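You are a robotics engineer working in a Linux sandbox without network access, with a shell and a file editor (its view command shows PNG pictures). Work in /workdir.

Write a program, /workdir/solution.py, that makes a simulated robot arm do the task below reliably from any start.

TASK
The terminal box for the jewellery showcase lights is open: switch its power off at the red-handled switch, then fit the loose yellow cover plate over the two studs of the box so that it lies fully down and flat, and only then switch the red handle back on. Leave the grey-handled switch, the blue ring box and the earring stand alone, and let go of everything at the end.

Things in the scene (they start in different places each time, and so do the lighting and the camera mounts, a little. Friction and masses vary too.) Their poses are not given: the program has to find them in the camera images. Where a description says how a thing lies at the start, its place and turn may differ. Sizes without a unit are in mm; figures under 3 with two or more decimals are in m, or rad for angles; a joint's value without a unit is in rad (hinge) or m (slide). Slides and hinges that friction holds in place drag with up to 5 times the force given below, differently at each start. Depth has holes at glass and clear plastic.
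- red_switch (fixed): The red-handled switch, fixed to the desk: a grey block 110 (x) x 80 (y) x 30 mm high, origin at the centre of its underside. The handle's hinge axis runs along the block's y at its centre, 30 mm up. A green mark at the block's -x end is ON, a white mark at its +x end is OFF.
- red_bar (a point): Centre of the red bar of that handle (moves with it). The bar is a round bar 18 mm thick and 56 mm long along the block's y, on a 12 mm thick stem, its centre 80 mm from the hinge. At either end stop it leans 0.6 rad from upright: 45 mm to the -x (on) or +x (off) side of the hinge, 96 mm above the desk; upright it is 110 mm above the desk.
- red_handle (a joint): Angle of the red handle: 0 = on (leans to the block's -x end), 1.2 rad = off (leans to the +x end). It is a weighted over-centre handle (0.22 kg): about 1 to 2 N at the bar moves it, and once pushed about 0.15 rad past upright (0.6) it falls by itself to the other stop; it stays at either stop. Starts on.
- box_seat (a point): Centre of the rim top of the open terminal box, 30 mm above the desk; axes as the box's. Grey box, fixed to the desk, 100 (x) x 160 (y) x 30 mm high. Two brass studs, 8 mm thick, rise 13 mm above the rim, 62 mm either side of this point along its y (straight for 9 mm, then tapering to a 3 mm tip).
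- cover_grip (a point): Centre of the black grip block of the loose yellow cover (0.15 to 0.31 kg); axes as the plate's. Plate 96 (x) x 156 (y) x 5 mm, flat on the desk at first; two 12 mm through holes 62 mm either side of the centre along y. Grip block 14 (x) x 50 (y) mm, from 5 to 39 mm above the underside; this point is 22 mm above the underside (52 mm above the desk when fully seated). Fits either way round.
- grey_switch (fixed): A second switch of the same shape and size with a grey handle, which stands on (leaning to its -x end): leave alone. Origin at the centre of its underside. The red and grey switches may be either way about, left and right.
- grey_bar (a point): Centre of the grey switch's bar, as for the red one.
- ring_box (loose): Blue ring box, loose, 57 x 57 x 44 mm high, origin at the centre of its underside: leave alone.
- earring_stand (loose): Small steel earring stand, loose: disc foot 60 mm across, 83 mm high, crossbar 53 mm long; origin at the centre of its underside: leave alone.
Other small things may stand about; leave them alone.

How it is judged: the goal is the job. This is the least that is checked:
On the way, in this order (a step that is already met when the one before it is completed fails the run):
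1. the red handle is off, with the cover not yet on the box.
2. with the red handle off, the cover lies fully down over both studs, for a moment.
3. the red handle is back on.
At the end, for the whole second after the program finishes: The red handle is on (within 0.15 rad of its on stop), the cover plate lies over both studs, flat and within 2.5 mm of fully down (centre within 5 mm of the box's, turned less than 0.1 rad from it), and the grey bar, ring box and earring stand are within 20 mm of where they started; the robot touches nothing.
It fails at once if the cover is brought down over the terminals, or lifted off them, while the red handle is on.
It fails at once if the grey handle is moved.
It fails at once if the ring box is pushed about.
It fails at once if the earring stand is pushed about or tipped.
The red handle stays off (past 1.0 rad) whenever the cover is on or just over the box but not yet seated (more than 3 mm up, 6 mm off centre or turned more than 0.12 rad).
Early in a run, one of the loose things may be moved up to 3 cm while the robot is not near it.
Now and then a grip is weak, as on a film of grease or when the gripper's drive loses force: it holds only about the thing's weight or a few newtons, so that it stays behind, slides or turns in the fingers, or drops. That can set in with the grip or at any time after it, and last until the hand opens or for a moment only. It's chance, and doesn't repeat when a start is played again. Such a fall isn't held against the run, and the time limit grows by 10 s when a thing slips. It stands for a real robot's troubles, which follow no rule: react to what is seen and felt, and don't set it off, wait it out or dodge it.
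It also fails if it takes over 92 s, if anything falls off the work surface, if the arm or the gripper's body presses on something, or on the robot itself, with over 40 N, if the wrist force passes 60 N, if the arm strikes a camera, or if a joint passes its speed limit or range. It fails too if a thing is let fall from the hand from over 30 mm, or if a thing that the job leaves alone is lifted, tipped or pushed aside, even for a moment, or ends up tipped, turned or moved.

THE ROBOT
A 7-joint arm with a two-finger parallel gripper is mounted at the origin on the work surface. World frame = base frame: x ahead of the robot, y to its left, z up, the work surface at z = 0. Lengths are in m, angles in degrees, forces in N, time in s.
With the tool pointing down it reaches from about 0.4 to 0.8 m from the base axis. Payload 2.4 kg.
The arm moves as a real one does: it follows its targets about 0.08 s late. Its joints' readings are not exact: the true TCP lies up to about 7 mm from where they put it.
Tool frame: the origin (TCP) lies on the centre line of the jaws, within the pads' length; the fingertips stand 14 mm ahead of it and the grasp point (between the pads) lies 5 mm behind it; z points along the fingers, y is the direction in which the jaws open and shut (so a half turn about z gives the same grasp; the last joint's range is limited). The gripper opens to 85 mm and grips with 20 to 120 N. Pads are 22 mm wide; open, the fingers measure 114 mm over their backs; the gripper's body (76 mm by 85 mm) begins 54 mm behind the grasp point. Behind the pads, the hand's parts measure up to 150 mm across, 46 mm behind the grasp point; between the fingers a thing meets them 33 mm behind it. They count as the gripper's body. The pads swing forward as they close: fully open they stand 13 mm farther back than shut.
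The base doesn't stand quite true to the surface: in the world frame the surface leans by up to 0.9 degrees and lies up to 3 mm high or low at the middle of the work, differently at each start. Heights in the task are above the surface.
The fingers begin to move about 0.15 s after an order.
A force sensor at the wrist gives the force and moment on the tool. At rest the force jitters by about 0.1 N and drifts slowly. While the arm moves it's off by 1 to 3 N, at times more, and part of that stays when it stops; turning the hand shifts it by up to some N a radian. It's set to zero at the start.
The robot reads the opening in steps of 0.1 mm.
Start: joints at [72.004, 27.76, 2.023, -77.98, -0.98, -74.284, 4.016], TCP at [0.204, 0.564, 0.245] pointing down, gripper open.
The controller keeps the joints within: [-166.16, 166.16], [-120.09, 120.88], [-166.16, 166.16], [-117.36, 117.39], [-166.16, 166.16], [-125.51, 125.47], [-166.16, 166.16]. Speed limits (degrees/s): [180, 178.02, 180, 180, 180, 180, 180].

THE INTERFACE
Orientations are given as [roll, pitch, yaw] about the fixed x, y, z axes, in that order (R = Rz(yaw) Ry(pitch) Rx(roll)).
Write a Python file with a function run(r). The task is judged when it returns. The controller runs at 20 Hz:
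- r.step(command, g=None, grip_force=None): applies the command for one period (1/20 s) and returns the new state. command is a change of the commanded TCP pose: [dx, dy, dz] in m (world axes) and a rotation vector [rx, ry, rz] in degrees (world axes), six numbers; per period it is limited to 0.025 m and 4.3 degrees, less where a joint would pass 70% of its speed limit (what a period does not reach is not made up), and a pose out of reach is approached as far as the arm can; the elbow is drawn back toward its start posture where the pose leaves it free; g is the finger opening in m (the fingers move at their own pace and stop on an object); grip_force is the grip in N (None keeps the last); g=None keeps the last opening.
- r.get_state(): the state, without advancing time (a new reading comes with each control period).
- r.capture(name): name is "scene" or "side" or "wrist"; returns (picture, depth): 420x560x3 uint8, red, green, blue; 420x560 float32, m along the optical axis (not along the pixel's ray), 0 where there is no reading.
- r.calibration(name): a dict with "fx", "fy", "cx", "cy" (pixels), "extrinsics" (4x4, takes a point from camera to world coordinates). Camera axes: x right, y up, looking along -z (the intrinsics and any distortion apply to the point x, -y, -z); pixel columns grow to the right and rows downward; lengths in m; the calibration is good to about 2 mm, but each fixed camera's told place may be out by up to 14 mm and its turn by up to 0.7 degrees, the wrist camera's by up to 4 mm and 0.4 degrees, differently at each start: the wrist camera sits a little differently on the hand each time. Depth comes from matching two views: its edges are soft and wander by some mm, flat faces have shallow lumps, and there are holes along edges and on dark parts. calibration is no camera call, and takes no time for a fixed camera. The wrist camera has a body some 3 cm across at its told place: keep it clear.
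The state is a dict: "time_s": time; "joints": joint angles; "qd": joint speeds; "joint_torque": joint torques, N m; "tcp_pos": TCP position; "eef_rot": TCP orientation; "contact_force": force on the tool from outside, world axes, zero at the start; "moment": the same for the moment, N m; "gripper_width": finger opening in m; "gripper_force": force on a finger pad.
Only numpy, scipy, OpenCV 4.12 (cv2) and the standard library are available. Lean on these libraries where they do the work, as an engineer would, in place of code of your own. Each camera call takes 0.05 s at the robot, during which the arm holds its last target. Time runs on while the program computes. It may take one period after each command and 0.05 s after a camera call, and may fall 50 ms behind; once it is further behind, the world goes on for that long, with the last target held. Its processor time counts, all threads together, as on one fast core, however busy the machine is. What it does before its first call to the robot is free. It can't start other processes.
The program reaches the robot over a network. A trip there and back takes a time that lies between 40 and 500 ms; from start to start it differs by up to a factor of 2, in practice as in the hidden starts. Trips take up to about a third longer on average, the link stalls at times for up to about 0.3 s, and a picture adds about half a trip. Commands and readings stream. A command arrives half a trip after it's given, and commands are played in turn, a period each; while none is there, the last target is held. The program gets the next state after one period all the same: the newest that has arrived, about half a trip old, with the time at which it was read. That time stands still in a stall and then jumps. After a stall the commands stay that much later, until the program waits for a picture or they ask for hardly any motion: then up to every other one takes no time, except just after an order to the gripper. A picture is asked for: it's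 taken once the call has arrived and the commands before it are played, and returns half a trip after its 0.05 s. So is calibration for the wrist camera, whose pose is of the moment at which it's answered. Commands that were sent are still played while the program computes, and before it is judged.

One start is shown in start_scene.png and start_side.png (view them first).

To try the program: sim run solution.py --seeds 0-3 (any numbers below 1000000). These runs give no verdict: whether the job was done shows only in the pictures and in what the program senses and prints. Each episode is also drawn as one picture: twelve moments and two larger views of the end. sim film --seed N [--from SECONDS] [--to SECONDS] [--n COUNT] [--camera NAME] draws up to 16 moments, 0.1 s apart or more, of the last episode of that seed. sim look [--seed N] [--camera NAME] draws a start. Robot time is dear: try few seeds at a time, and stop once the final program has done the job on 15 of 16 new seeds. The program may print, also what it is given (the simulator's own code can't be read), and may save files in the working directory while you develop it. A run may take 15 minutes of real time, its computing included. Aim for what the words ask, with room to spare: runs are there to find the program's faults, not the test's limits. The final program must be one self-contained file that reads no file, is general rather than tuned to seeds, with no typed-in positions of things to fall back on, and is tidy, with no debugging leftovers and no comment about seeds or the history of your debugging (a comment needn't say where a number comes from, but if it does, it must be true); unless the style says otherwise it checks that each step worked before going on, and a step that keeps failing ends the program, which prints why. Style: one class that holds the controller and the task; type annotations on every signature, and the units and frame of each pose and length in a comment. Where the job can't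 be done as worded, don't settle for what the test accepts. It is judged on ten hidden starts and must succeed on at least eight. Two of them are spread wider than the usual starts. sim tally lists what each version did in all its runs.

View /workdir/start_scene.png

View /workdir/start_side.png

```bash
cd /workdir; ls -la; sim --help; sim run --help; sim look --help; sim film --help; nproc; python3 -V
```

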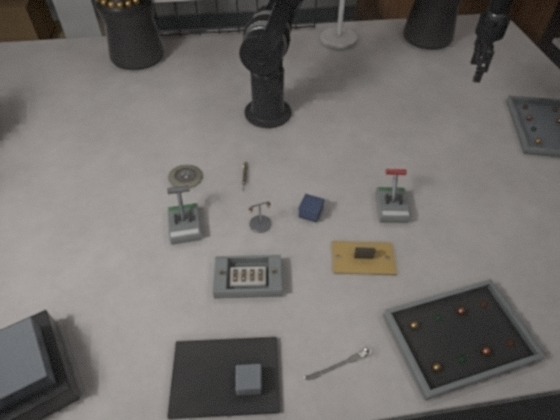

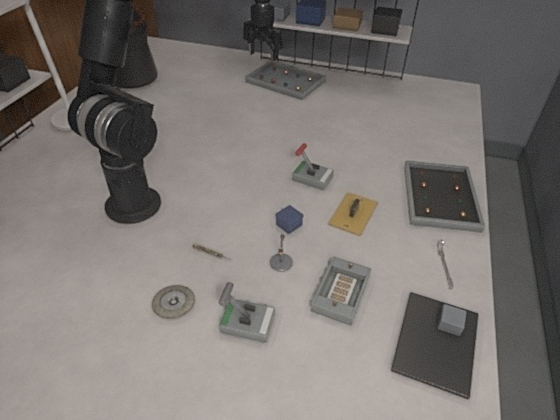

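```text
total 592
drwxr-xr-x  3 agent agent   4096 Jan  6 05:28 .
drwxr-xr-x 23 root  root    4096 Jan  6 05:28 ..
drwxr-xr-x  2 agent agent   4096 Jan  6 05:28 pics
-rw-r--r--  1 agent agent 276730 Jan  1  1970 start_scene.png
-rw-r--r--  1 agent agent 313675 Jan  1  1970 start_side.png
usage: sim [-h] {run,look,film,tally} ...

positional arguments:
  {run,look,film,tally}

options:
  -h, --help            show this help message and exit
usage: sim run [-h] [--seeds SEEDS] [--film] program

positional arguments:
  program

options:
  -h, --help     show this help message and exit
  --seeds SEEDS
  --film
usage: sim look [-h] [--seed SEED] [--camera CAMERA]

options:
  -h, --help       show this help message and exit
  --seed SEED
  --camera CAMERA
usage: sim film [-h] [--seed SEED] [--from START] [--to STOP] [--n N]
                [--camera CAMERA]

options:
  -h, --help       show this help message and exit
  --seed SEED
  --from START
  --to STOP
  --n N
  --camera CAMERA
4
Python 3.13.15
```

```bash
cd /workdir; for s in 1 2 3 4 5 6; do sim look --seed $s --camera scene; done; sim look --seed 1 --camera wrist; ls pics; python3 -c "import numpy,scipy,cv2;print(numpy.__version__,scipy.__version__,cv2.__version__)"; python3 -c "import matplotlib"; sim tally
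```

```text
picture: /workdir/pics/look_1.png
picture: /workdir/pics/look_2.png
picture: /workdir/pics/look_3.png
picture: /workdir/pics/look_4.png
picture: /workdir/pics/look_5.png
picture: /workdir/pics/look_6.png
picture: /workdir/pics/look_7.png
look_1.png
look_2.png
look_3.png
look_4.png
look_5.png
look_6.png
look_7.png
2.3.5 1.16.1 4.12.0
no runs yet
Traceback (most recent call last):
  File "<string>", line 1, in <module>
    import matplotlib
ModuleNotFoundError: No module named 'matplotlib'
```

```bash
cd /workdir; python3 -c "
import cv2,numpy as np
ims=[cv2.imread(f'pics/look_{i}.png') for i in range(1,8)]
print([i.shape for i in ims])
cv2.imwrite('m.png',np.vstack([np.hstack(ims[:3]),np.hstack(ims[3:6])]))"
```

View /workdir/m.png

View /workdir/pics/look_7.png

```text
[(420, 560, 3), (420, 560, 3), (420, 560, 3), (420, 560, 3), (420, 560, 3), (420, 560, 3), (420, 560, 3)]
```

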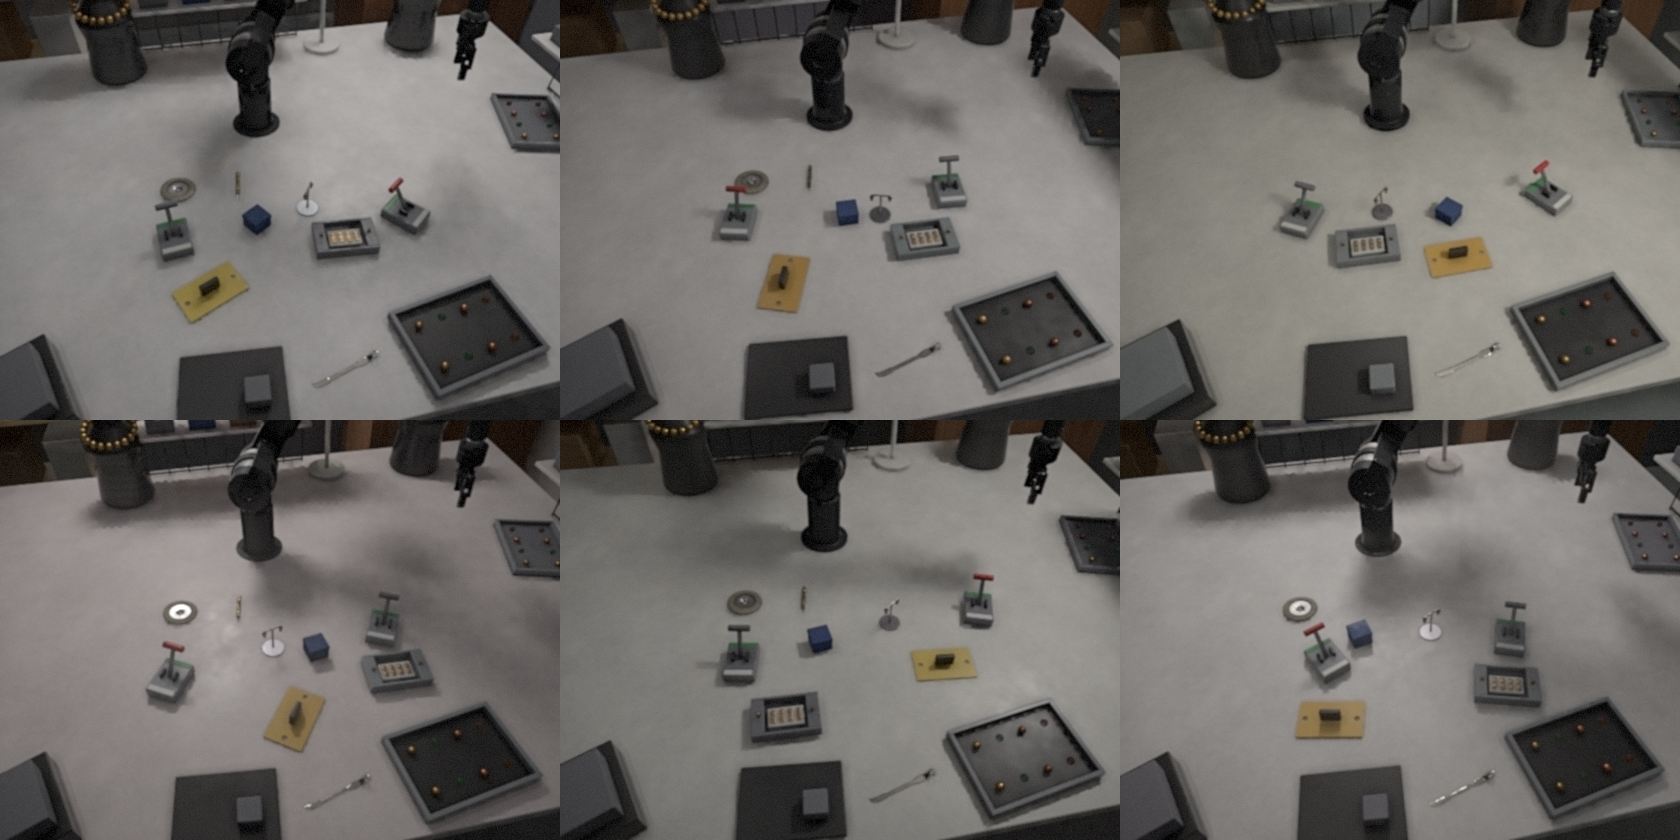

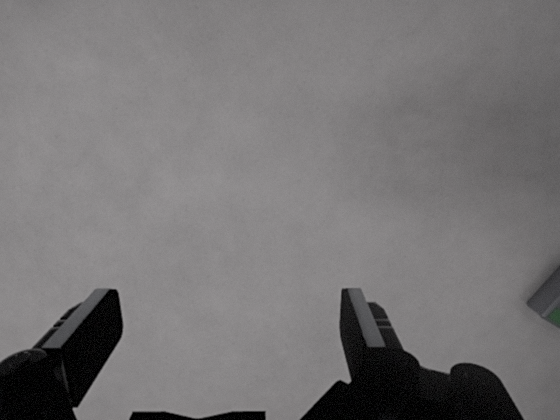

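```bash
cd /workdir; mkdir -p data; cat > probe.py <<'E'
import numpy as np, pickle, time, os
def run(r):
    s=r.get_state(); print(s)
    out={'s':s}
    for n in ('scene','side','wrist'):
        c=r.calibration(n); im,d=r.capture(n); out[n]=(im,d,c); print(n,c, r.get_state()['time_s'])
    pickle.dump(out,open('data/start_%d.pkl'%(time.time_ns()%10**9),'wb'))
E
sim run probe.py --seeds 1-6; ls data pics
```

```text
seed 1: ran (1.7 s)
  peaks (forces smoothed over 0.04 s; joint_speed as a share of its limit): {'wrist_N': 0.02, 'joint_speed': 0.0}
  printed:
    {'time_s': 0.0, 'joints': array([ 72.00537014,  27.81808505,   2.02696857, -77.98267246,
            -0.97429188, -74.28426755,   4.0163875 ]), 'qd': array([-0.11779673, -0.00521471,  0.16373246,  0.11917536,  0.05262923,
            0.08349447,  0.09165266]), 'joint_torque': array([-6.68866679e-01, -3.48277048e+01, -1.70644196e+00,  1.67015074e+01,
           -6.30333515e-01,  3.13093847e-02,  2.76003389e-02]), 'tcp_pos': array([0.20438011, 0.56404495, 0.24462214]), 'eef_rot': array([-1.79996533e+02,  6.84256297e-02,  7.00818229e+01]), 'contact_force': array([0., 0., 0.]), 'moment': array([ 0.00602302, -0.01378039,  0.00407707]), 'gripper_force': 0.0, 'gripper_width': 0.085384}
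    scene {'fx': 455.77634197736177, 'fy': 455.77634197736177, 'cx': 288.3622100252104, 'cy': 207.5322702064272, 'extrinsics': array([[ 0.21746609, -0.71442585,  0.66505955,  1.25343313],
           [ 0.97604064,  0.15407808, -0.15363794, -0.17325606],
           [ 0.00729182,  0.68253619,  0.73081542,  0.92306217],
           [ 0.        ,  0.        ,  0.        ,  1.        ]])} 0.0917
    side {'fx': 444.7207042481386, 'fy': 444.7207042481386, 'cx': 283.05235187753385, 'cy': 217.153227889179, 'extrinsics': array([[ 0.97586003, -0.12169305,  0.18135048,  0.69154226],
           [ 0.21530854,  0.67522095, -0.70549196, -0.81427215],
           [-0.03659817,  0.72750771,  0.68512269,  0.86230822],
           [ 0.        ,  0.        ,  0.        ,  1.        ]])} 0.2083
    wrist {'fx': 377.6243859714413, 'fy': 377.6243859714413, 'cx': 277.43754973933153, 'cy': 212.33625373196952, 'extrinsics': array([[ 9.40090447e-01,  3.23756922e-01,  1.06824187e-01,
             2.45349928e-01],
           [-3.40925096e-01,  8.92908907e-01,  2.94081219e-01,
             6.32450383e-01],
           [-1.73438364e-04, -3.12881991e-01,  9.49791993e-01,
             3.73947499e-01],
           [ 0.00000000e+00,  0.00000000e+00,  0.00000000e+00,
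             1.00000000e+00]])} 0.375
seed 2: ran (1.73 s)
  peaks (forces smoothed over 0.04 s; joint_speed as a share of its limit): {'wrist_N': 0.02, 'joint_speed': 0.0}
  printed:
    {'time_s': 0.0, 'joints': array([ 72.00365548,  27.81888466,   2.02672227, -77.98259871,
            -0.97463416, -74.28362172,   4.01646174]), 'qd': array([ 0.07431949,  0.0436973 ,  0.08442021, -0.07601407,  0.04991613,
           -0.04471258,  0.02500408]), 'joint_torque': array([-2.19919327e-03, -3.53644917e+01, -1.63167807e+00,  1.65681056e+01,
           -6.23322705e-01, -1.15015898e-02, -4.91432397e-03]), 'tcp_pos': array([0.20440176, 0.56404082, 0.24461473]), 'eef_rot': array([-1.79996954e+02,  6.84801918e-02,  7.00799075e+01]), 'contact_force': array([0., 0., 0.]), 'moment': array([ 0.00151688,  0.00791364, -0.00431007]), 'gripper_force': 0.0, 'gripper_width': 0.085384}
    scene {'fx': 455.77634197736177, 'fy': 455.77634197736177, 'cx': 288.3622100252104, 'cy': 207.5322702064272, 'extrinsics': array([[ 0.18020018, -0.73825134,  0.65000989,  1.24987643],
           [ 0.98362715,  0.1336679 , -0.12087399, -0.15229339],
           [ 0.00234993,  0.66114889,  0.75025104,  0.95651208],
           [ 0.        ,  0.        ,  0.        ,  1.        ]])} 0.1
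    side {'fx': 444.7207042481386, 'fy': 444.7207042481386, 'cx': 283.05235187753385, 'cy': 217.153227889179, 'extrinsics': array([[ 0.9717883 , -0.17904677,  0.15352447,  0.67697545],
           [ 0.23489771,  0.67614628, -0.69831889, -0.81531414],
           [ 0.02122674,  0.71468067,  0.69912872,  0.87913732],
           [ 0.        ,  0.        ,  0.        ,  1.        ]])} 0.225
    wrist {'fx': 377.6243859714413, 'fy': 377.6243859714413, 'cx': 277.43754973933153, 'cy': 212.33625373196952, 'extrinsics': array([[ 9.40078112e-01,  3.23790698e-01,  1.06830368e-01,
             2.45385310e-01],
           [-3.40959111e-01,  8.92895733e-01,  2.94081783e-01,
             6.32438426e-01],
           [-1.67433919e-04, -3.12884635e-01,  9.49791123e-01,
             3.73946662e-01],
           [ 0.00000000e+00,  0.00000000e+00,  0.00000000e+00,
             1.00000000e+00]])} 0.4083
seed 3: ran (1.69 s)
  peaks (forces smoothed over 0.04 s; joint_speed as a share of its limit): {'wrist_N': 0.03, 'joint_speed': 0.0}
  printed:
    {'time_s': 0.0, 'joints': array([ 72.00176309,  27.76092009,   2.02604986, -78.02900662,
            -0.97459777, -74.28383866,   4.01649899]), 'qd': array([ 0.00571214,  0.07338067, -0.01720792, -0.0656795 , -0.03630856,
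           -0.05369039,  0.0153259 ]), 'joint_torque': array([ 4.91130468e-01, -3.94008134e+01, -1.39481637e+00,  1.41719230e+01,
           -5.96736993e-01,  1.17937471e-02,  3.39498203e-02]), 'tcp_pos': array([0.20433504, 0.56373454, 0.24490489]), 'eef_rot': array([-1.79998309e+02,  5.70606419e-02,  7.00781367e+01]), 'contact_force': array([0., 0., 0.]), 'moment': array([-0.00400858, -0.00557265, -0.00852155]), 'gripper_force': 0.0, 'gripper_width': 0.085384}
    scene {'fx': 455.77634197736177, 'fy': 455.77634197736177, 'cx': 288.3622100252104, 'cy': 207.5322702064272, 'extrinsics': array([[ 1.85535508e-01, -7.47815543e-01,  6.37454696e-01,
             1.23990029e+00],
           [ 9.82637537e-01,  1.41340040e-01, -1.20193444e-01,
            -1.60127862e-01],
           [-2.15347120e-04,  6.48687064e-01,  7.61055219e-01,
             9.66877743e-01],
           [ 0.00000000e+00,  0.00000000e+00,  0.00000000e+00,
             1.00000000e+00]])} 0.1
    side {'fx': 444.7207042481386, 'fy': 444.7207042481386, 'cx': 283.05235187753385, 'cy': 217.153227889179, 'extrinsics': array([[ 0.97129175, -0.17928662,  0.15636065,  0.64770989],
           [ 0.2368557 ,  0.66755844, -0.70587896, -0.80063381],
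           [ 0.02217478,  0.72264932,  0.69085906,  0.85038402],
           [ 0.        ,  0.        ,  0.        ,  1.        ]])} 0.2083
    wrist {'fx': 377.6243859714413, 'fy': 377.6243859714413, 'cx': 277.43754973933153, 'cy': 212.33625373196952, 'extrinsics': array([[ 9.40069750e-01,  3.23839915e-01,  1.06754741e-01,
             2.45294294e-01],
           [-3.40982178e-01,  8.92936535e-01,  2.93931110e-01,
             6.32100368e-01],
           [-1.38582773e-04, -3.12717210e-01,  9.49846265e-01,
             3.74236118e-01],
           [ 0.00000000e+00,  0.00000000e+00,  0.00000000e+00,
             1.00000000e+00]])} 0.375
seed 4: ran (1.8 s)
  peaks (forces smoothed over 0.04 s; joint_speed as a share of its limit): {'wrist_N': 0.02, 'joint_speed': 0.0}
  printed:
    {'time_s': 0.0, 'joints': array([ 72.00485382,  27.81803749,   2.02683629, -78.02890269,
            -0.97434398, -74.28430766,   4.01626512]), 'qd': array([-0.04290068, -0.05420141, -0.04204095,  0.02216925,  0.05700024,
           -0.05458926,  0.01439939]), 'joint_torque': array([-3.24686910e-01, -3.48561077e+01, -1.68320257e+00,  1.42788962e+01,
           -6.55758996e-01,  6.15204905e-02, -1.23069977e-02]), 'tcp_pos': array([0.20428915, 0.56372584, 0.24430738]), 'eef_rot': array([-1.79999642e+02,  1.14539294e-01,  7.00820843e+01]), 'contact_force': array([0., 0., 0.]), 'moment': array([ 0.01582807, -0.01136838,  0.01699754]), 'gripper_force': 0.0, 'gripper_width': 0.085384}
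    scene {'fx': 455.77634197736177, 'fy': 455.77634197736177, 'cx': 288.3622100252104, 'cy': 207.5322702064272, 'extrinsics': array([[ 0.18750755, -0.71228113,  0.67638488,  1.25944197],
           [ 0.98218616,  0.14458088, -0.12002795, -0.13076324],
           [-0.01229868,  0.68684202,  0.72670268,  0.9613196 ],
           [ 0.        ,  0.        ,  0.        ,  1.        ]])} 0.1167
    side {'fx': 444.7207042481386, 'fy': 444.7207042481386, 'cx': 283.05235187753385, 'cy': 217.153227889179, 'extrinsics': array([[ 0.95864843, -0.18493116,  0.21631842,  0.70385247],
           [ 0.28439053,  0.65116377, -0.70363895, -0.84254626],
           [-0.01073395,  0.73606128,  0.6768298 ,  0.88238196],
           [ 0.        ,  0.        ,  0.        ,  1.        ]])} 0.25
    wrist {'fx': 377.6243859714413, 'fy': 377.6243859714413, 'cx': 277.43754973933153, 'cy': 212.33625373196952, 'extrinsics': array([[ 9.40091350e-01,  3.23681036e-01,  1.07045973e-01,
             2.45281853e-01],
           [-3.40922630e-01,  8.92654457e-01,  2.94855524e-01,
             6.32222244e-01],
           [-1.15923221e-04, -3.13685522e-01,  9.49526924e-01,
             3.73550442e-01],
           [ 0.00000000e+00,  0.00000000e+00,  0.00000000e+00,
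             1.00000000e+00]])} 0.4667
seed 5: ran (2.01 s)
  peaks (forces smoothed over 0.04 s; joint_speed as a share of its limit): {'wrist_N': 0.03, 'joint_speed': 0.0}
  printed:
    {'time_s': 0.0, 'joints': array([ 72.0040168 ,  27.8188547 ,   2.02681315, -77.98276886,
            -0.97440713, -74.2838599 ,   4.01621991]), 'qd': array([-0.06787873, -0.11511491,  0.03229835,  0.02649571,  0.07309482,
           -0.15723188, -0.08173911]), 'joint_torque': array([-9.46614632e-02, -3.54444136e+01, -1.65700557e+00,  1.65164937e+01,
           -6.50463501e-01, -2.24529637e-02,  4.05411495e-02]), 'tcp_pos': array([0.20439561, 0.56404041, 0.24461364]), 'eef_rot': array([-1.79996720e+02,  6.88742133e-02,  7.00805324e+01]), 'contact_force': array([0., 0., 0.]), 'moment': array([-0.00133765,  0.00358048,  0.00573954]), 'gripper_force': 0.0, 'gripper_width': 0.085384}
    scene {'fx': 455.77634197736177, 'fy': 455.77634197736177, 'cx': 288.3622100252104, 'cy': 207.5322702064272, 'extrinsics': array([[ 0.1780942 , -0.73764592,  0.65127641,  1.24607559],
           [ 0.98375578,  0.11832441, -0.13499595, -0.17445764],
           [ 0.02251732,  0.66473892,  0.74673632,  0.95806313],
           [ 0.        ,  0.        ,  0.        ,  1.        ]])} 0.1167
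    side {'fx': 444.7207042481386, 'fy': 444.7207042481386, 'cx': 283.05235187753385, 'cy': 217.153227889179, 'extrinsics': array([[ 0.97628814, -0.13460734,  0.16953565,  0.65968284],
           [ 0.21606509,  0.65409949, -0.72489291, -0.83027029],
           [-0.01331728,  0.74433509,  0.66767352,  0.86281652],
           [ 0.        ,  0.        ,  0.        ,  1.        ]])} 0.4667
    wrist {'fx': 377.6243859714413, 'fy': 377.6243859714413, 'cx': 277.43754973933153, 'cy': 212.33625373196952, 'extrinsics': array([[ 9.40081416e-01,  3.23782052e-01,  1.06827497e-01,
             2.45378278e-01],
           [-3.40950000e-01,  8.92901685e-01,  2.94074273e-01,
             6.32444160e-01],
           [-1.70480754e-04, -3.12876594e-01,  9.49793771e-01,
             3.73948078e-01],
           [ 0.00000000e+00,  0.00000000e+00,  0.00000000e+00,
             1.00000000e+00]])} 0.675
seed 6: ran (1.74 s)
  peaks (forces smoothed over 0.04 s; joint_speed as a share of its limit): {'wrist_N': 0.02, 'joint_speed': 0.0}
  printed:
    {'time_s': 0.0, 'joints': array([ 72.0050885 ,  27.76083554,   2.02697091, -78.02920925,
            -0.97446633, -74.28406571,   4.0164067 ]), 'qd': array([ 0.00553948, -0.080713  , -0.05706171,  0.03481866,  0.03372098,
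           -0.03022195,  0.00495966]), 'joint_torque': array([-4.02772421e-01, -3.90633059e+01, -1.71915888e+00,  1.42648903e+01,
           -6.80984812e-01,  2.92163495e-02,  6.32810078e-03]), 'tcp_pos': array([0.20429309, 0.56374805, 0.24490357]), 'eef_rot': array([-1.79997780e+02,  5.74280024e-02,  7.00823376e+01]), 'contact_force': array([0., 0., 0.]), 'moment': array([0.00696346, 0.00253408, 0.0032297 ]), 'gripper_force': 0.0, 'gripper_width': 0.085384}
    scene {'fx': 455.77634197736177, 'fy': 455.77634197736177, 'cx': 288.3622100252104, 'cy': 207.5322702064272, 'extrinsics': array([[ 0.19937623, -0.7304975 ,  0.65316347,  1.24955033],
           [ 0.97991194,  0.14545647, -0.13643685, -0.15652579],
           [ 0.00465993,  0.66724494,  0.74482378,  0.96389844],
           [ 0.        ,  0.        ,  0.        ,  1.        ]])} 0.0917
    side {'fx': 444.7207042481386, 'fy': 444.7207042481386, 'cx': 283.05235187753385, 'cy': 217.153227889179, 'extrinsics': array([[ 0.96260563, -0.19474948,  0.18831635,  0.68717704],
           [ 0.27026242,  0.6424422 , -0.7170957 , -0.82267446],
           [ 0.01867164,  0.74117519,  0.67105194,  0.86664844],
           [ 0.        ,  0.        ,  0.        ,  1.        ]])} 0.2583
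    wrist {'fx': 377.6243859714413, 'fy': 377.6243859714413, 'cx': 277.43754973933153, 'cy': 212.33625373196952, 'extrinsics': array([[ 9.40094440e-01,  3.23770365e-01,  1.06748274e-01,
             2.45245179e-01],
           [-3.40914095e-01,  8.92959114e-01,  2.93941492e-01,
             6.32119315e-01],
           [-1.52300039e-04, -3.12724754e-01,  9.49843779e-01,
             3.74233978e-01],
           [ 0.00000000e+00,  0.00000000e+00,  0.00000000e+00,
             1.00000000e+00]])} 0.4167
6 run
data:
start_390423671.pkl
start_423580619.pkl
start_519770716.pkl
start_525407440.pkl
start_638486700.pkl
start_986801065.pkl

pics:
look_1.png
look_2.png
look_3.png
look_4.png
look_5.png
look_6.png
look_7.png
```

```bash
cd /workdir; cat > util.py <<'E'
import numpy as np, cv2, pickle, glob, os
def cloud(d,c):
    v,u=np.mgrid[:d.shape[0],:d.shape[1]]
    P=np.stack([(u-c['cx'])/c['fx']*d,-(v-c['cy'])/c['fy']*d,-d],-1)
    E=c['extrinsics']; return P@E[:3,:3].T+E[:3,3]
def hcol(z,d,lo=-.02,hi=.1):
    h=cv2.applyColorMap(np.clip((z-lo)/(hi-lo)*255,0,255).astype(np.uint8),cv2.COLORMAP_TURBO); h[d==0]=0; return h
E
python3 -c "
from util import *
fs=sorted(glob.glob('data/start*'),key=os.path.getmtime)
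rows=[]
for f in fs[:2]:
  o=pickle.load(open(f,'rb'))
  for n in ('scene','side'):
    im,d,c=o[n]; P=cloud(d,c)
    sl=(slice(130,340),slice(130,460)) if n=='scene' else (slice(140,350),slice(130,460))
    rows.append(cv2.resize(np.hstack([im[...,::-1][sl],hcol(P[...,2],d)[sl]]),None,fx=2,fy=2,interpolation=cv2.INTER_NEAREST))
  im,d,c=o['wrist'];P=cloud(d,c); z=P[20:250,20:500,2]; print(z.mean(),z.std(), (d==0).mean())
cv2.imwrite('m.png',np.vstack(rows))
"
```

View /workdir/m.png

```text
0.0003335716996235964 0.02451908093380455 0.024545068027210886
0.0047778884824024965 0.023493690854487107 0.025357142857142856
```

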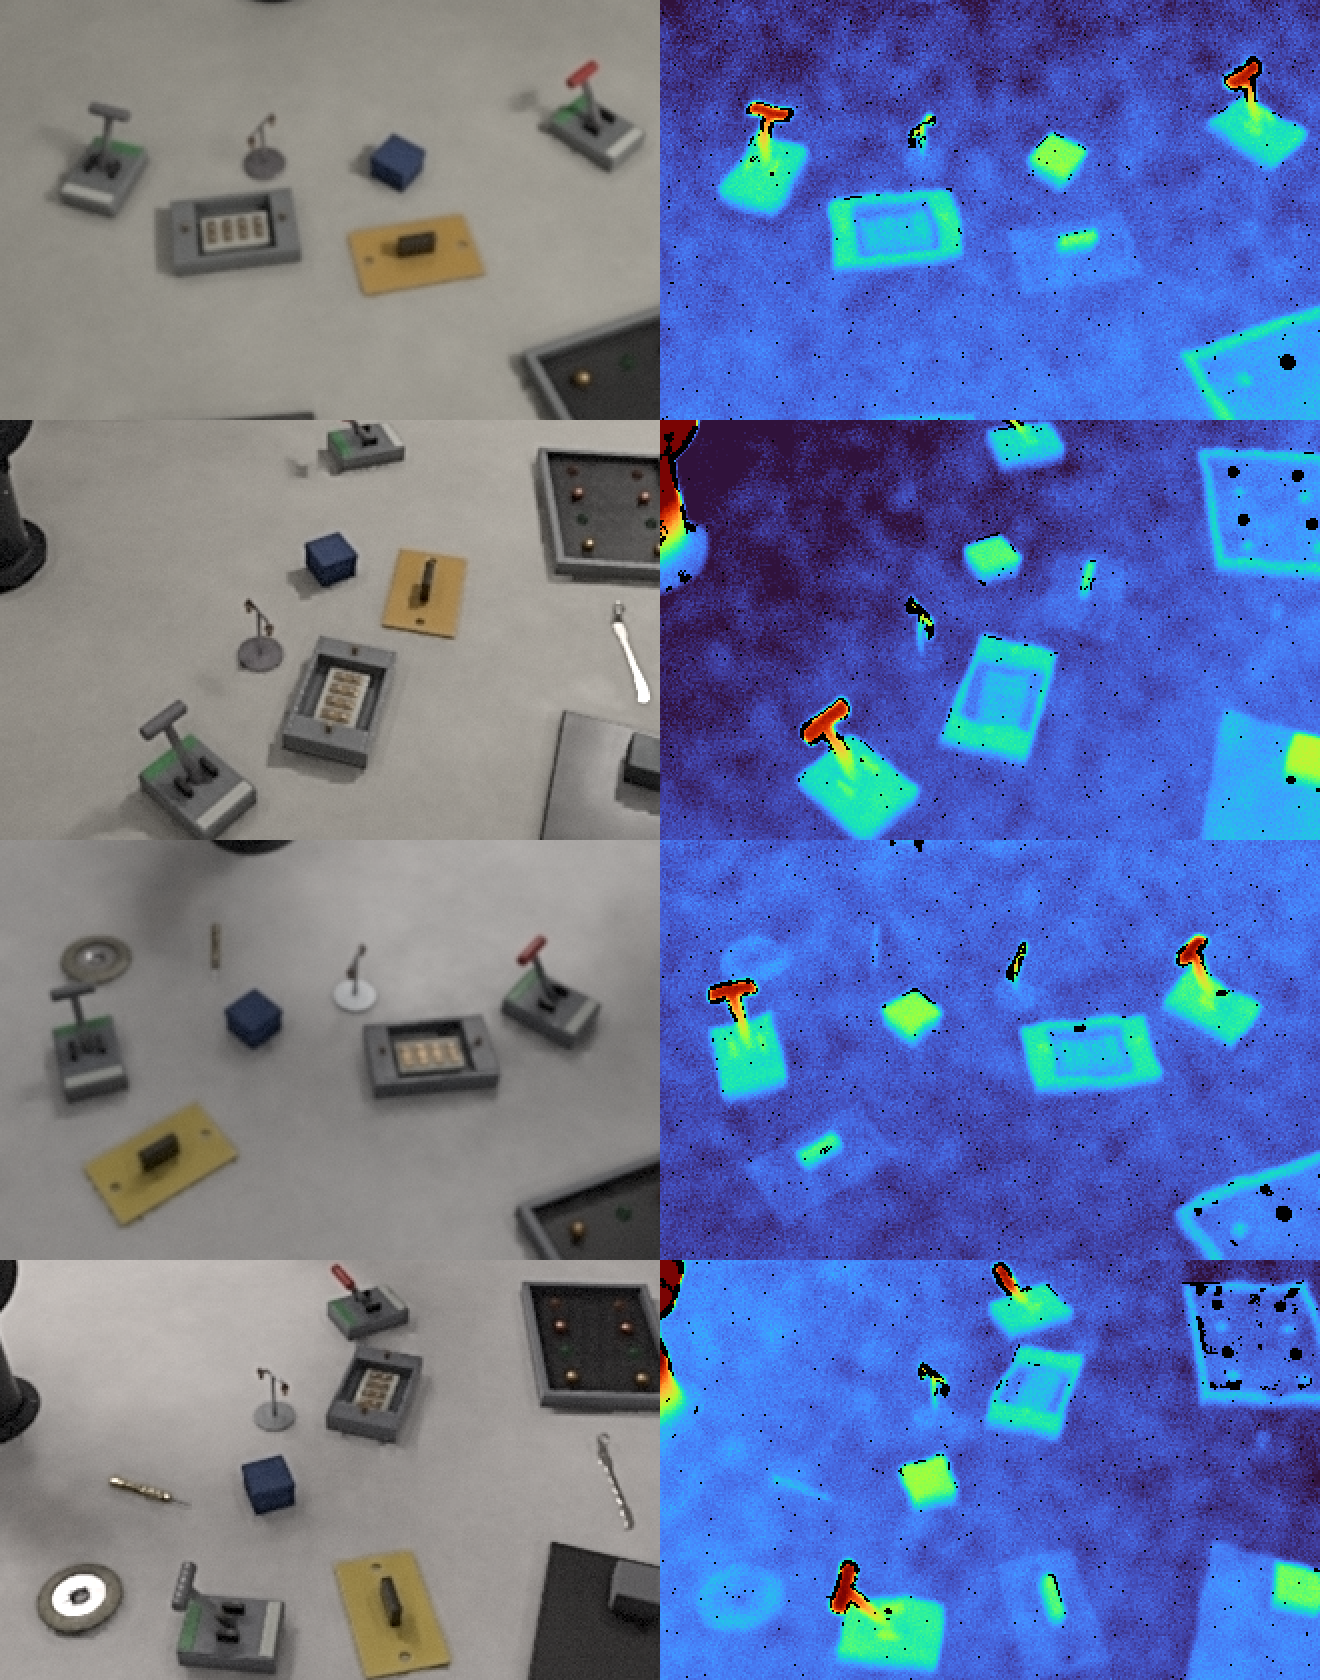

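```bash
cd /workdir; cat > coarse.py <<'E'
from util import *
import time
def plane(P,ok):
    Q=P[::4,::4][ok[::4,::4]]; r=np.hypot(Q[:,0],Q[:,1])
    Q=Q[(r>.25)&(r<.9)&(Q[:,0]>.1)&(abs(Q[:,1])<.55)&(abs(Q[:,2])<.05)]
    A=np.c_[Q[:,:2],np.ones(len(Q))]; k=np.array([0,0,np.median(Q[:,2])])
    for tol in (.02,.01,.006,.005):
        m=abs(Q[:,2]-A@k)<tol; k=np.linalg.lstsq(A[m],Q[m,2],rcond=None)[0]
    return k
def coarse(im,d,c):
    P=cloud(d,c); ok=d>0; k=plane(P,ok)
    h=P[...,2]-P[...,:2]@k[:2]-k[2]
    hsv=cv2.cvtColor(im,cv2.COLOR_RGB2HSV).astype(int)
    rr=np.hypot(P[...,0],P[...,1]); work=ok&(rr>.3)&(rr<.9)&(P[...,0]>.15)
    def big(m):
        n,l,st,_=cv2.connectedComponentsWithStats(m.astype(np.uint8)); return l==1+np.argmax(st[1:,4])
    red=big(work&((hsv[...,0]<8)|(hsv[...,0]>170))&(hsv[...,1]>100)&(h>.075)&(h<.13))
    yel=big(work&(hsv[...,0]>12)&(hsv[...,0]<36)&(hsv[...,1]>90)&(h<.02))
    bar=np.median(P[red],0); cov=cv2.minAreaRect(P[yel][:,:2].astype(np.float32))
    n,l,st,_=cv2.connectedComponentsWithStats((work&(h>.018)&(h<.05)).astype(np.uint8))
    rs=[]
    for i in range(1,n):
        if st[i,4]>100: rs.append(cv2.minAreaRect(P[l==i][:,:2].astype(np.float32)))
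    return k,bar,red.sum(),np.median(hsv[red],0),cov,np.median(hsv[yel],0),rs
if __name__=='__main__':
  np.set_printoptions(precision=3,suppress=True)
  for f in sorted(glob.glob('data/start*')):
    o=pickle.load(open(f,'rb'))
    for n in ('scene','side'):
        k,bar,nr,hr,cov,hy,rs=coarse(*o[n]); print(f,n,k,bar,nr,hr,hy,np.r_[cov[0],cov[1],cov[2]])
        if n=='scene':
          for x in rs: print('    ',np.r_[x[0],x[1],x[2]])
E
python3 coarse.py
```

```text
data/start_390423671.pkl scene [ 0.018  0.001 -0.017] [0.427 0.362 0.089] 69 [  2. 133. 135.] [ 19. 139. 154.] [0.612 0.085 0.1   0.157 0.747]
     [0.239 0.79  0.172 0.061 1.418]
     [ 0.465  0.39   0.112  0.093 32.072]
     [ 0.407 -0.296  0.093  0.137 61.701]
     [ 0.464  0.097  0.069  0.081 43.294]
     [ 0.539 -0.137  0.167  0.118 87.498]
     [ 0.547 -0.125  0.064  0.048 89.98 ]
     [0.606 0.09  0.029 0.057 9.431]
     [ 0.804  0.314  0.098  0.289 11.579]
     [ 0.873 -0.149  0.055  0.029 83.041]
data/start_390423671.pkl side [ 0.018 -0.007 -0.02 ] [0.438 0.367 0.083] 34 [  2.  149.  103.5] [ 19. 130. 161.] [0.619 0.088 0.094 0.166 0.259]
data/start_423580619.pkl scene [ 0.004  0.022 -0.01 ] [ 0.376 -0.29   0.084] 83 [  1. 127.  86.] [ 18. 133. 127.] [ 0.625 -0.197  0.095  0.158 71.831]
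     [ 0.231  0.825  0.061  0.158 81.484]
     [ 0.416  0.296  0.086  0.127 82.418]
     [ 0.441 -0.006  0.06   0.086 80.526]
     [ 0.414 -0.301  0.084  0.121 78.413]
     [ 0.567  0.177  0.167  0.116 87.655]
     [ 0.617 -0.198  0.02   0.067 69.906]
     [ 0.777  0.314  0.101  0.297 21.615]
     [ 0.87  -0.139  0.059  0.038 81.589]
data/start_423580619.pkl side [ 0.012  0.015 -0.006] [ 0.395 -0.301  0.094] 148 [  1.  143.  101.5] [ 17. 102. 160.] [ 0.642 -0.208  0.091  0.153 68.607]
data/start_519770716.pkl scene [-0.005  0.005  0.007] [ 0.455 -0.234  0.103] 61 [  1. 121.  86.] [ 19. 108. 142.] [ 0.662 -0.223  0.15   0.095 79.031]
     [ 0.236  0.792  0.052  0.173 88.595]
     [ 0.507  0.282  0.082  0.122 67.674]
     [ 0.413 -0.119  0.08   0.067 13.82 ]
     [ 0.474 -0.219  0.15   0.085 23.475]
     [ 0.654  0.221  0.166  0.115 74.613]
     [ 0.788  0.303  0.09   0.296 20.452]
     [ 0.657 -0.223  0.056  0.027 80.251]
     [ 0.874 -0.147  0.056  0.026 80.027]
data/start_519770716.pkl side [-0.002  0.002  0.003] [ 0.449 -0.224  0.102] 122 [  1.  131.5 132. ] [ 19. 140. 153.] [ 0.659 -0.212  0.161  0.098 78.458]
data/start_525407440.pkl scene [-0.005  0.009  0.006] [0.373 0.387 0.103] 55 [  1. 135.  77.] [ 22. 111. 141.] [ 0.581  0.218  0.149  0.096 85.989]
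     [0.235 0.782 0.169 0.055 0.212]
     [ 0.413  0.376  0.085  0.121 74.709]
     [ 0.452 -0.087  0.084  0.061  2.455]
     [ 0.498 -0.3    0.083  0.118 78.498]
     [ 0.577  0.226  0.06   0.028 89.664]
     [ 0.672 -0.199  0.161  0.112 87.344]
     [ 0.795  0.302  0.098  0.291 16.039]
     [ 0.679 -0.2    0.081  0.044 87.556]
     [ 0.873 -0.157  0.057  0.027 80.663]
data/start_525407440.pkl side [0.001 0.019 0.004] [0.37  0.395 0.109] 26 [  2.  144.5  83.5] [ 22. 115. 170.] [ 0.577  0.225  0.158  0.092 84.299]
data/start_638486700.pkl scene [-0.01   0.005 -0.003] [0.484 0.287 0.091] 31 [  1. 118.  82.] [ 23. 128. 131.] [ 0.631 -0.219  0.1    0.155 23.67 ]
     [ 0.241  0.821  0.08   0.173 74.146]
     [ 0.5    0.334  0.12   0.112 35.436]
     [ 0.44  -0.078  0.076  0.069 33.56 ]
     [ 0.443 -0.295  0.16   0.082  7.345]
     [ 0.551  0.139  0.167  0.115 83.363]
     [ 0.788  0.304  0.09   0.296 20.906]
     [ 0.627 -0.217  0.03   0.053 25.353]
     [ 0.874 -0.147  0.057  0.027 81.783]
data/start_638486700.pkl side [-0.018 -0.003  0.003] [0.48  0.287 0.088] 39 [  1. 120. 111.] [ 22. 131. 151.] [ 0.628 -0.227  0.095  0.157 24.316]
data/start_986801065.pkl scene [-0.014 -0.002  0.02 ] [ 0.48  -0.283  0.113] 34 [  1.  106.5  86. ] [ 19. 109. 133.] [ 0.674 -0.014  0.091  0.153 55.072]
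     [0.238 0.795 0.171 0.067 7.444]
     [ 0.436  0.284  0.079  0.13  67.134]
     [0.476 0.082 0.077 0.069 2.374]
     [0.592 0.269 0.114 0.167 0.493]
     [ 0.508 -0.309  0.09   0.116 60.381]
     [ 0.667 -0.016  0.023  0.063 51.258]
     [ 0.8    0.315  0.112  0.289 10.296]
     [ 0.867 -0.15   0.057  0.041 81.777]
data/start_986801065.pkl side [-0.015  0.003  0.008] [ 0.478 -0.286  0.101] 128 [  1.  124.  112.5] [ 19. 125. 144.] [ 0.675 -0.015  0.102  0.159 54.61 ]
```

```bash
cd /workdir; cat util.py > probe.py; sed -n '2,/^if __name__/p' coarse.py | sed '$d' >> probe.py; cat >> probe.py <<'E'
from scipy.spatial.transform import Rotation as Rot
def down(y): return Rot.from_euler('xyz',[180,0,y],degrees=True)
class A:
    def __init__(s,r):
        s.r=r; s.s=r.get_state(); s.p=s.s['tcp_pos'].copy(); s.R=Rot.from_euler('xyz',s.s['eef_rot'],degrees=True); s.log=[]; s.views={}
    def go(s,p,R,v=.35,g=None,f=None):
        p=np.array(p,float); rv=(R*s.R.inv()).as_rotvec(degrees=True); dp=p-s.p
        n=int(max(np.linalg.norm(dp)/v*1.57,np.linalg.norm(rv)/75*1.57,.3)*20)+1
        u=(1-np.cos(np.linspace(0,np.pi,n+1)))/2
        for k in np.diff(u): s.step(np.r_[dp*k,rv*k],g,f); g=None
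        s.p=p; s.R=R
    def step(s,c,g=None,f=None):
        s.s=s.r.step(c,g,f); s.log.append(s.s)
    def hold(s,n,g=None,f=None):
        for i in range(n): s.step(np.zeros(6),g,f); g=None
    def look(s,name):
        s.hold(5); im,d=s.r.capture('wrist'); st=s.r.get_state(); c=s.r.calibration('wrist'); s2=s.r.get_state()
        s.views[name]=(im,d,c,st); print(name,st['time_s'],s2['time_s'],'err',(st['tcp_pos']-s.p)*1e3,(s2['tcp_pos']-s.p)*1e3,abs(st['qd']).max(),'F',st['contact_force'],st['gripper_width'],st['gripper_force'])
        return im,d,c
def wrap(a): return (a+90)%180-90
def longyaw(rc): return rc[2] if rc[1][0]>rc[1][1] else rc[2]+90
def run(r):
    np.set_printoptions(precision=3,suppress=True)
    a=A(r); im,d=r.capture('scene'); c=r.calibration('scene'); a.views['scene']=(im,d,c,a.s)
    k,bar,_,_,cov,_,rs=coarse(im,d,c)
    sw=min(rs,key=lambda x:np.hypot(*(x[0]-bar[:2]))); box=min(rs,key=lambda x:abs(max(x[1])-.165)+abs(min(x[1])-.112))
    ys=wrap(longyaw(sw)); 
    a.go([*sw[0],.2],down(ys)); a.look('sw')
    yc=wrap(longyaw(cov)); yb=yc+wrap(longyaw(box)-yc)
    ex=lambda y:np.array([np.cos(np.radians(y)),np.sin(np.radians(y))])
    a.go([*(box[0]-.02*ex(yb)),.2],down(yb)); a.look('box_hi')
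    a.go([*(box[0]-.02*ex(yb)),.13],down(yb)); a.look('box_mid')
    a.go([*(box[0]-.02*ex(yb)),.09],down(yb)); a.look('box_lo')
    a.go([*box[0],.18],down(yb))
    a.go([*(cov[0]-.02*ex(yc)),.18],down(yc)); a.look('cov_hi')
    a.go([*(cov[0]-.02*ex(yc)),.11],down(yc)); im,d,c=a.look('cov_mid')
    P=cloud(d,c); hsv=cv2.cvtColor(im,cv2.COLOR_RGB2HSV); m=(hsv[...,0]>12)&(hsv[...,0]<36)&(hsv[...,1]>90)&(d>0)
    n,l,st,_=cv2.connectedComponentsWithStats(m.astype(np.uint8)); m=l==1+np.argmax(st[1:,4])
    z=np.median(P[m][:,2]); m&=abs(P[...,2]-z)<.005
    rc=cv2.minAreaRect(P[m][:,:2].astype(np.float32)); print(rc,z)
    yc+=wrap(longyaw(rc)-yc)
    a.go([*rc[0],z+.06],down(yc),g=.05); a.go([*rc[0],z+.02],down(yc),v=.1); a.look('pre')
    a.hold(20,g=0,f=60); a.look('grip')
    a.go([*rc[0],z+.12],down(yc),v=.15); a.look('lift')
    a.go([*rc[0],z+.023],down(yc),v=.15); a.look('low')
    for dz in (.021,.020,.019,.018,.017):
        a.go([*rc[0],z+dz],down(yc)); a.hold(14); print(dz,(a.s['tcp_pos']-a.p)*1e3,a.s['contact_force'],a.s['moment'])
        if a.s['contact_force'][2]>20: break
    a.hold(15,g=.05); a.go([*rc[0],z+.1],down(yc)); a.look('after')
    pickle.dump((a.views,a.log),open('data/probe_%d.pkl'%(time.time_ns()%10**9),'wb'))
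E
sim run probe.py --seeds 1-3; ls data
```

```text
seed 1: ran (24.21 s)
  peaks (forces smoothed over 0.04 s; joint_speed as a share of its limit): {'wrist_N': 21.85, 'joint_speed': 0.32}
  printed:
    sw 2.1667 2.225 err [0.03  1.198 0.633] [-0.057  1.068  0.703] 1.7589514782440636 F [-0.511 -0.095 -0.115] 0.085384 0.0
    box_hi 5.4083 5.45 err [-0.057  0.311  0.725] [-0.064  0.362  0.756] 2.3922253997312244 F [-1.551  1.702 -0.044] 0.085384 0.0
    box_mid 6.1583 6.2083 err [0.996 0.258 1.741] [0.846 0.447 1.763] 2.9810757359855984 F [-1.232  1.644  0.001] 0.085384 0.0
    box_lo 6.925 6.975 err [0.383 0.042 0.673] [0.268 0.177 0.78 ] 2.32142909585926 F [-1.513  1.714  0.022] 0.085384 0.0
    cov_hi 9.4083 9.4583 err [0.405 1.02  0.009] [0.439 0.957 0.242] 0.7041417834615474 F [-1.723  1.306 -0.01 ] 0.085384 0.0
    cov_mid 10.1917 10.25 err [-0.06   0.052  1.   ] [0.011 0.071 1.039] 0.5312330806115588 F [-1.528  1.259  0.237] 0.085384 0.0
    ((0.6522679924964905, -0.21779745817184448), (0.09405213594436646, 0.15434306859970093), 24.373794555664062) 0.0036473519217319894
    pre 11.625 11.6667 err [-0.061  0.06  -0.16 ] [-0.107  0.097 -0.135] 0.34846185715685235 F [-1.668  1.01  -0.054] 0.050024 0.0
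    grip 13.0417 13.0917 err [ 0.26  -0.159  0.921] [ 0.261 -0.158  0.923] 0.19496945319911524 F [-1.306  0.716  5.327] 0.012896 62.68256664276123
    lift 14.5167 14.5667 err [0.303 0.049 0.814] [0.306 0.034 0.814] 0.20560566790165574 F [-1.823  1.112 -2.453] 0.012896 61.621001958847046
    low 16.0083 16.05 err [-0.061 -0.328  0.377] [-0.043 -0.284  0.384] 0.10610612270457155 F [-1.808  0.978 -2.306] 0.012896 61.63273572921753
    0.021 [0.282 0.585 0.67 ] [-1.761  1.086 -2.213] [ 0.038  0.011 -0.024]
    0.02 [ 0.33  -0.066  0.956] [-1.651  1.965  5.026] [ 0.026  0.326 -0.057]
    0.019 [ 0.405 -0.033  1.8  ] [-3.5    2.805 10.376] [ 0.12   0.79  -0.079]
    0.018 [ 0.617 -0.281  2.774] [-3.646  3.334 15.235] [ 0.239  0.881 -0.065]
    0.017 [ 0.87  -0.525  3.741] [-4.438  3.627 21.06 ] [ 0.333  1.067 -0.06 ]
    after 22.8333 22.8917 err [-0.112  0.043 -0.161] [-0.114  0.047 -0.161] 0.06553928617249052 F [-1.523  1.06   0.097] 0.050024 0.0
seed 2: ran (26.6 s)
  peaks (forces smoothed over 0.04 s; joint_speed as a share of its limit): {'wrist_N': 21.88, 'joint_speed': 0.52}
  printed:
    sw 4.4917 4.55 err [0.456 0.479 0.908] [0.432 0.492 0.93 ] 3.1695090061205695 F [-0.408  0.088  0.185] 0.085384 0.0
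    box_hi 7.2917 7.3417 err [-0.073  0.075  0.754] [-0.161  0.07   0.789] 2.289134308221 F [-0.963  0.025  0.162] 0.085384 0.0
    box_mid 8.075 8.125 err [0.95  0.332 1.78 ] [0.839 0.469 1.8  ] 2.320603058363004 F [-0.733  0.371  0.469] 0.085384 0.0
    box_lo 8.8833 8.9417 err [0.308 0.14  0.696] [0.226 0.157 0.784] 1.1588560786995805 F [-0.675  0.161  0.059] 0.085384 0.0
    cov_hi 11.5417 11.6 err [0.112 0.457 0.617] [0.122 0.341 0.743] 1.02704474632453 F [-0.457 -0.302  0.087] 0.085384 0.0
    cov_mid 12.3333 12.3833 err [0.051 0.025 0.815] [0.103 0.    0.965] 0.45706973609012136 F [-0.295 -0.278  0.101] 0.085384 0.0
    ((0.642013669013977, -0.19206461310386658), (0.0960884541273117, 0.15643352270126343), 71.51863861083984) 0.002080696673104815
    pre 13.7667 13.8333 err [-0.359 -0.21   0.132] [-0.366 -0.217  0.135] 0.21680820693672356 F [-0.402 -0.15  -0.106] 0.050024 0.0
    grip 15.225 15.275 err [ 0.354 -0.131  1.177] [ 0.36  -0.141  1.165] 0.05548368588583147 F [-1.277  0.145  1.73 ] 0.012896 64.11495566368103
    lift 16.7167 16.7667 err [0.158 0.055 0.894] [0.15  0.042 0.888] 0.10771031080859923 F [-0.378 -0.177 -2.233] 0.012896 63.578453063964844
    low 18.25 18.3083 err [-0.085  0.015  0.312] [-0.091  0.011  0.309] 0.16271068613648854 F [-0.44  -0.106 -1.909] 0.012896 63.5763680934906
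    0.021 [-0.005  0.06   0.572] [-0.436  0.003 -2.236] [ 0.028 -0.005  0.012]
    0.02 [ 0.065 -0.13   1.047] [-1.641 -0.063  5.366] [0.351 0.05  0.035]
    0.019 [ 0.134 -0.25   1.863] [-2.819  0.484 11.008] [0.691 0.192 0.091]
    0.018 [ 0.202 -0.357  2.698] [-4.117  0.518 16.782] [0.933 0.372 0.078]
    0.017 [ 0.558 -0.552  3.561] [-4.78   0.655 21.136] [1.162 0.485 0.117]
    after 25.2167 25.275 err [-0.097  0.117 -0.119] [-0.117  0.058 -0.125] 0.18763815553939858 F [-0.449 -0.151  0.022] 0.050024 0.0
seed 3: ran (23.48 s)
  peaks (forces smoothed over 0.04 s; joint_speed as a share of its limit): {'wrist_N': 25.7, 'joint_speed': 0.2}
  printed:
    sw 1.925 1.9667 err [-0.166  1.477  0.405] [-0.215  1.381  0.461] 1.347861077787681 F [ 0.056 -0.295 -0.271] 0.085384 0.0
    box_hi 4.9833 5.0417 err [0.387 1.023 0.461] [0.336 1.097 0.522] 4.066821702801268 F [-0.644 -0.422 -0.327] 0.085384 0.0
    box_mid 5.7583 5.7917 err [1.057 0.2   1.482] [0.975 0.386 1.454] 2.8954223392535887 F [-0.229 -0.474  0.117] 0.085384 0.0
    box_lo 6.5 6.55 err [0.406 0.175 0.421] [0.373 0.391 0.527] 3.0459852387518755 F [-0.509 -0.549 -0.104] 0.085384 0.0
    cov_hi 8.55 8.5917 err [0.422 0.286 0.147] [0.487 0.319 0.334] 1.3320010915613247 F [-0.382 -0.749 -0.391] 0.085384 0.0
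    cov_mid 9.325 9.3667 err [-0.065  0.18   0.705] [-0.009  0.273  0.76 ] 0.6468088924485127 F [-0.599 -0.7   -0.169] 0.085384 0.0
    ((0.63020920753479, 0.08547468483448029), (0.09631793946027756, 0.15761469304561615), 1.8352118730545044) 0.007260675278872877
    pre 10.7333 10.7833 err [-0.064  0.3   -0.377] [-0.048  0.316 -0.243] 0.4509512862883512 F [-0.367 -0.583 -0.314] 0.050024 0.0
    grip 12.225 12.2667 err [0.433 0.309 0.544] [0.434 0.307 0.545] 0.29329693881907093 F [ 0.421 -0.658  3.348] 0.012792 62.557536363601685
    lift 13.7 13.7417 err [0.354 0.372 0.516] [0.356 0.375 0.51 ] 0.2713791799584661 F [-0.248 -0.521 -2.502] 0.012792 61.72523617744446
    low 15.3083 15.35 err [ 0.059  0.305 -0.004] [ 0.061  0.305 -0.   ] 0.125306265057598 F [-0.418 -0.544 -2.448] 0.012792 61.72343730926514
    0.021 [0.155 0.327 0.386] [-0.396 -0.703 -2.366] [-0.012 -0.    -0.004]
    0.02 [0.365 0.31  0.62 ] [-1.274 -0.63   2.993] [ 0.051 -0.065 -0.004]
    0.019 [0.422 0.304 1.509] [-4.469 -0.438 12.829] [0.071 0.404 0.017]
    0.018 [0.727 0.276 2.487] [-5.113 -0.259 18.363] [ 0.123  0.605 -0.01 ]
    0.017 [0.961 0.236 3.468] [-6.577  0.262 23.606] [ 0.194  0.881 -0.01 ]
    after 22.1167 22.1667 err [-0.1    0.231 -0.534] [-0.117  0.23  -0.542] 0.15379755656110905 F [-0.266 -0.644 -0.341] 0.050024 0.0
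seed 1 drawn, picture: /workdir/pics/film_9_1.png
seed 2 drawn, picture: /workdir/pics/film_9_2.png
seed 3 drawn, picture: /workdir/pics/film_9_3.png
3 run
probe_204259552.pkl
probe_208235576.pkl
probe_963997420.pkl
start_390423671.pkl
start_423580619.pkl
start_519770716.pkl
start_525407440.pkl
start_638486700.pkl
start_986801065.pkl
```

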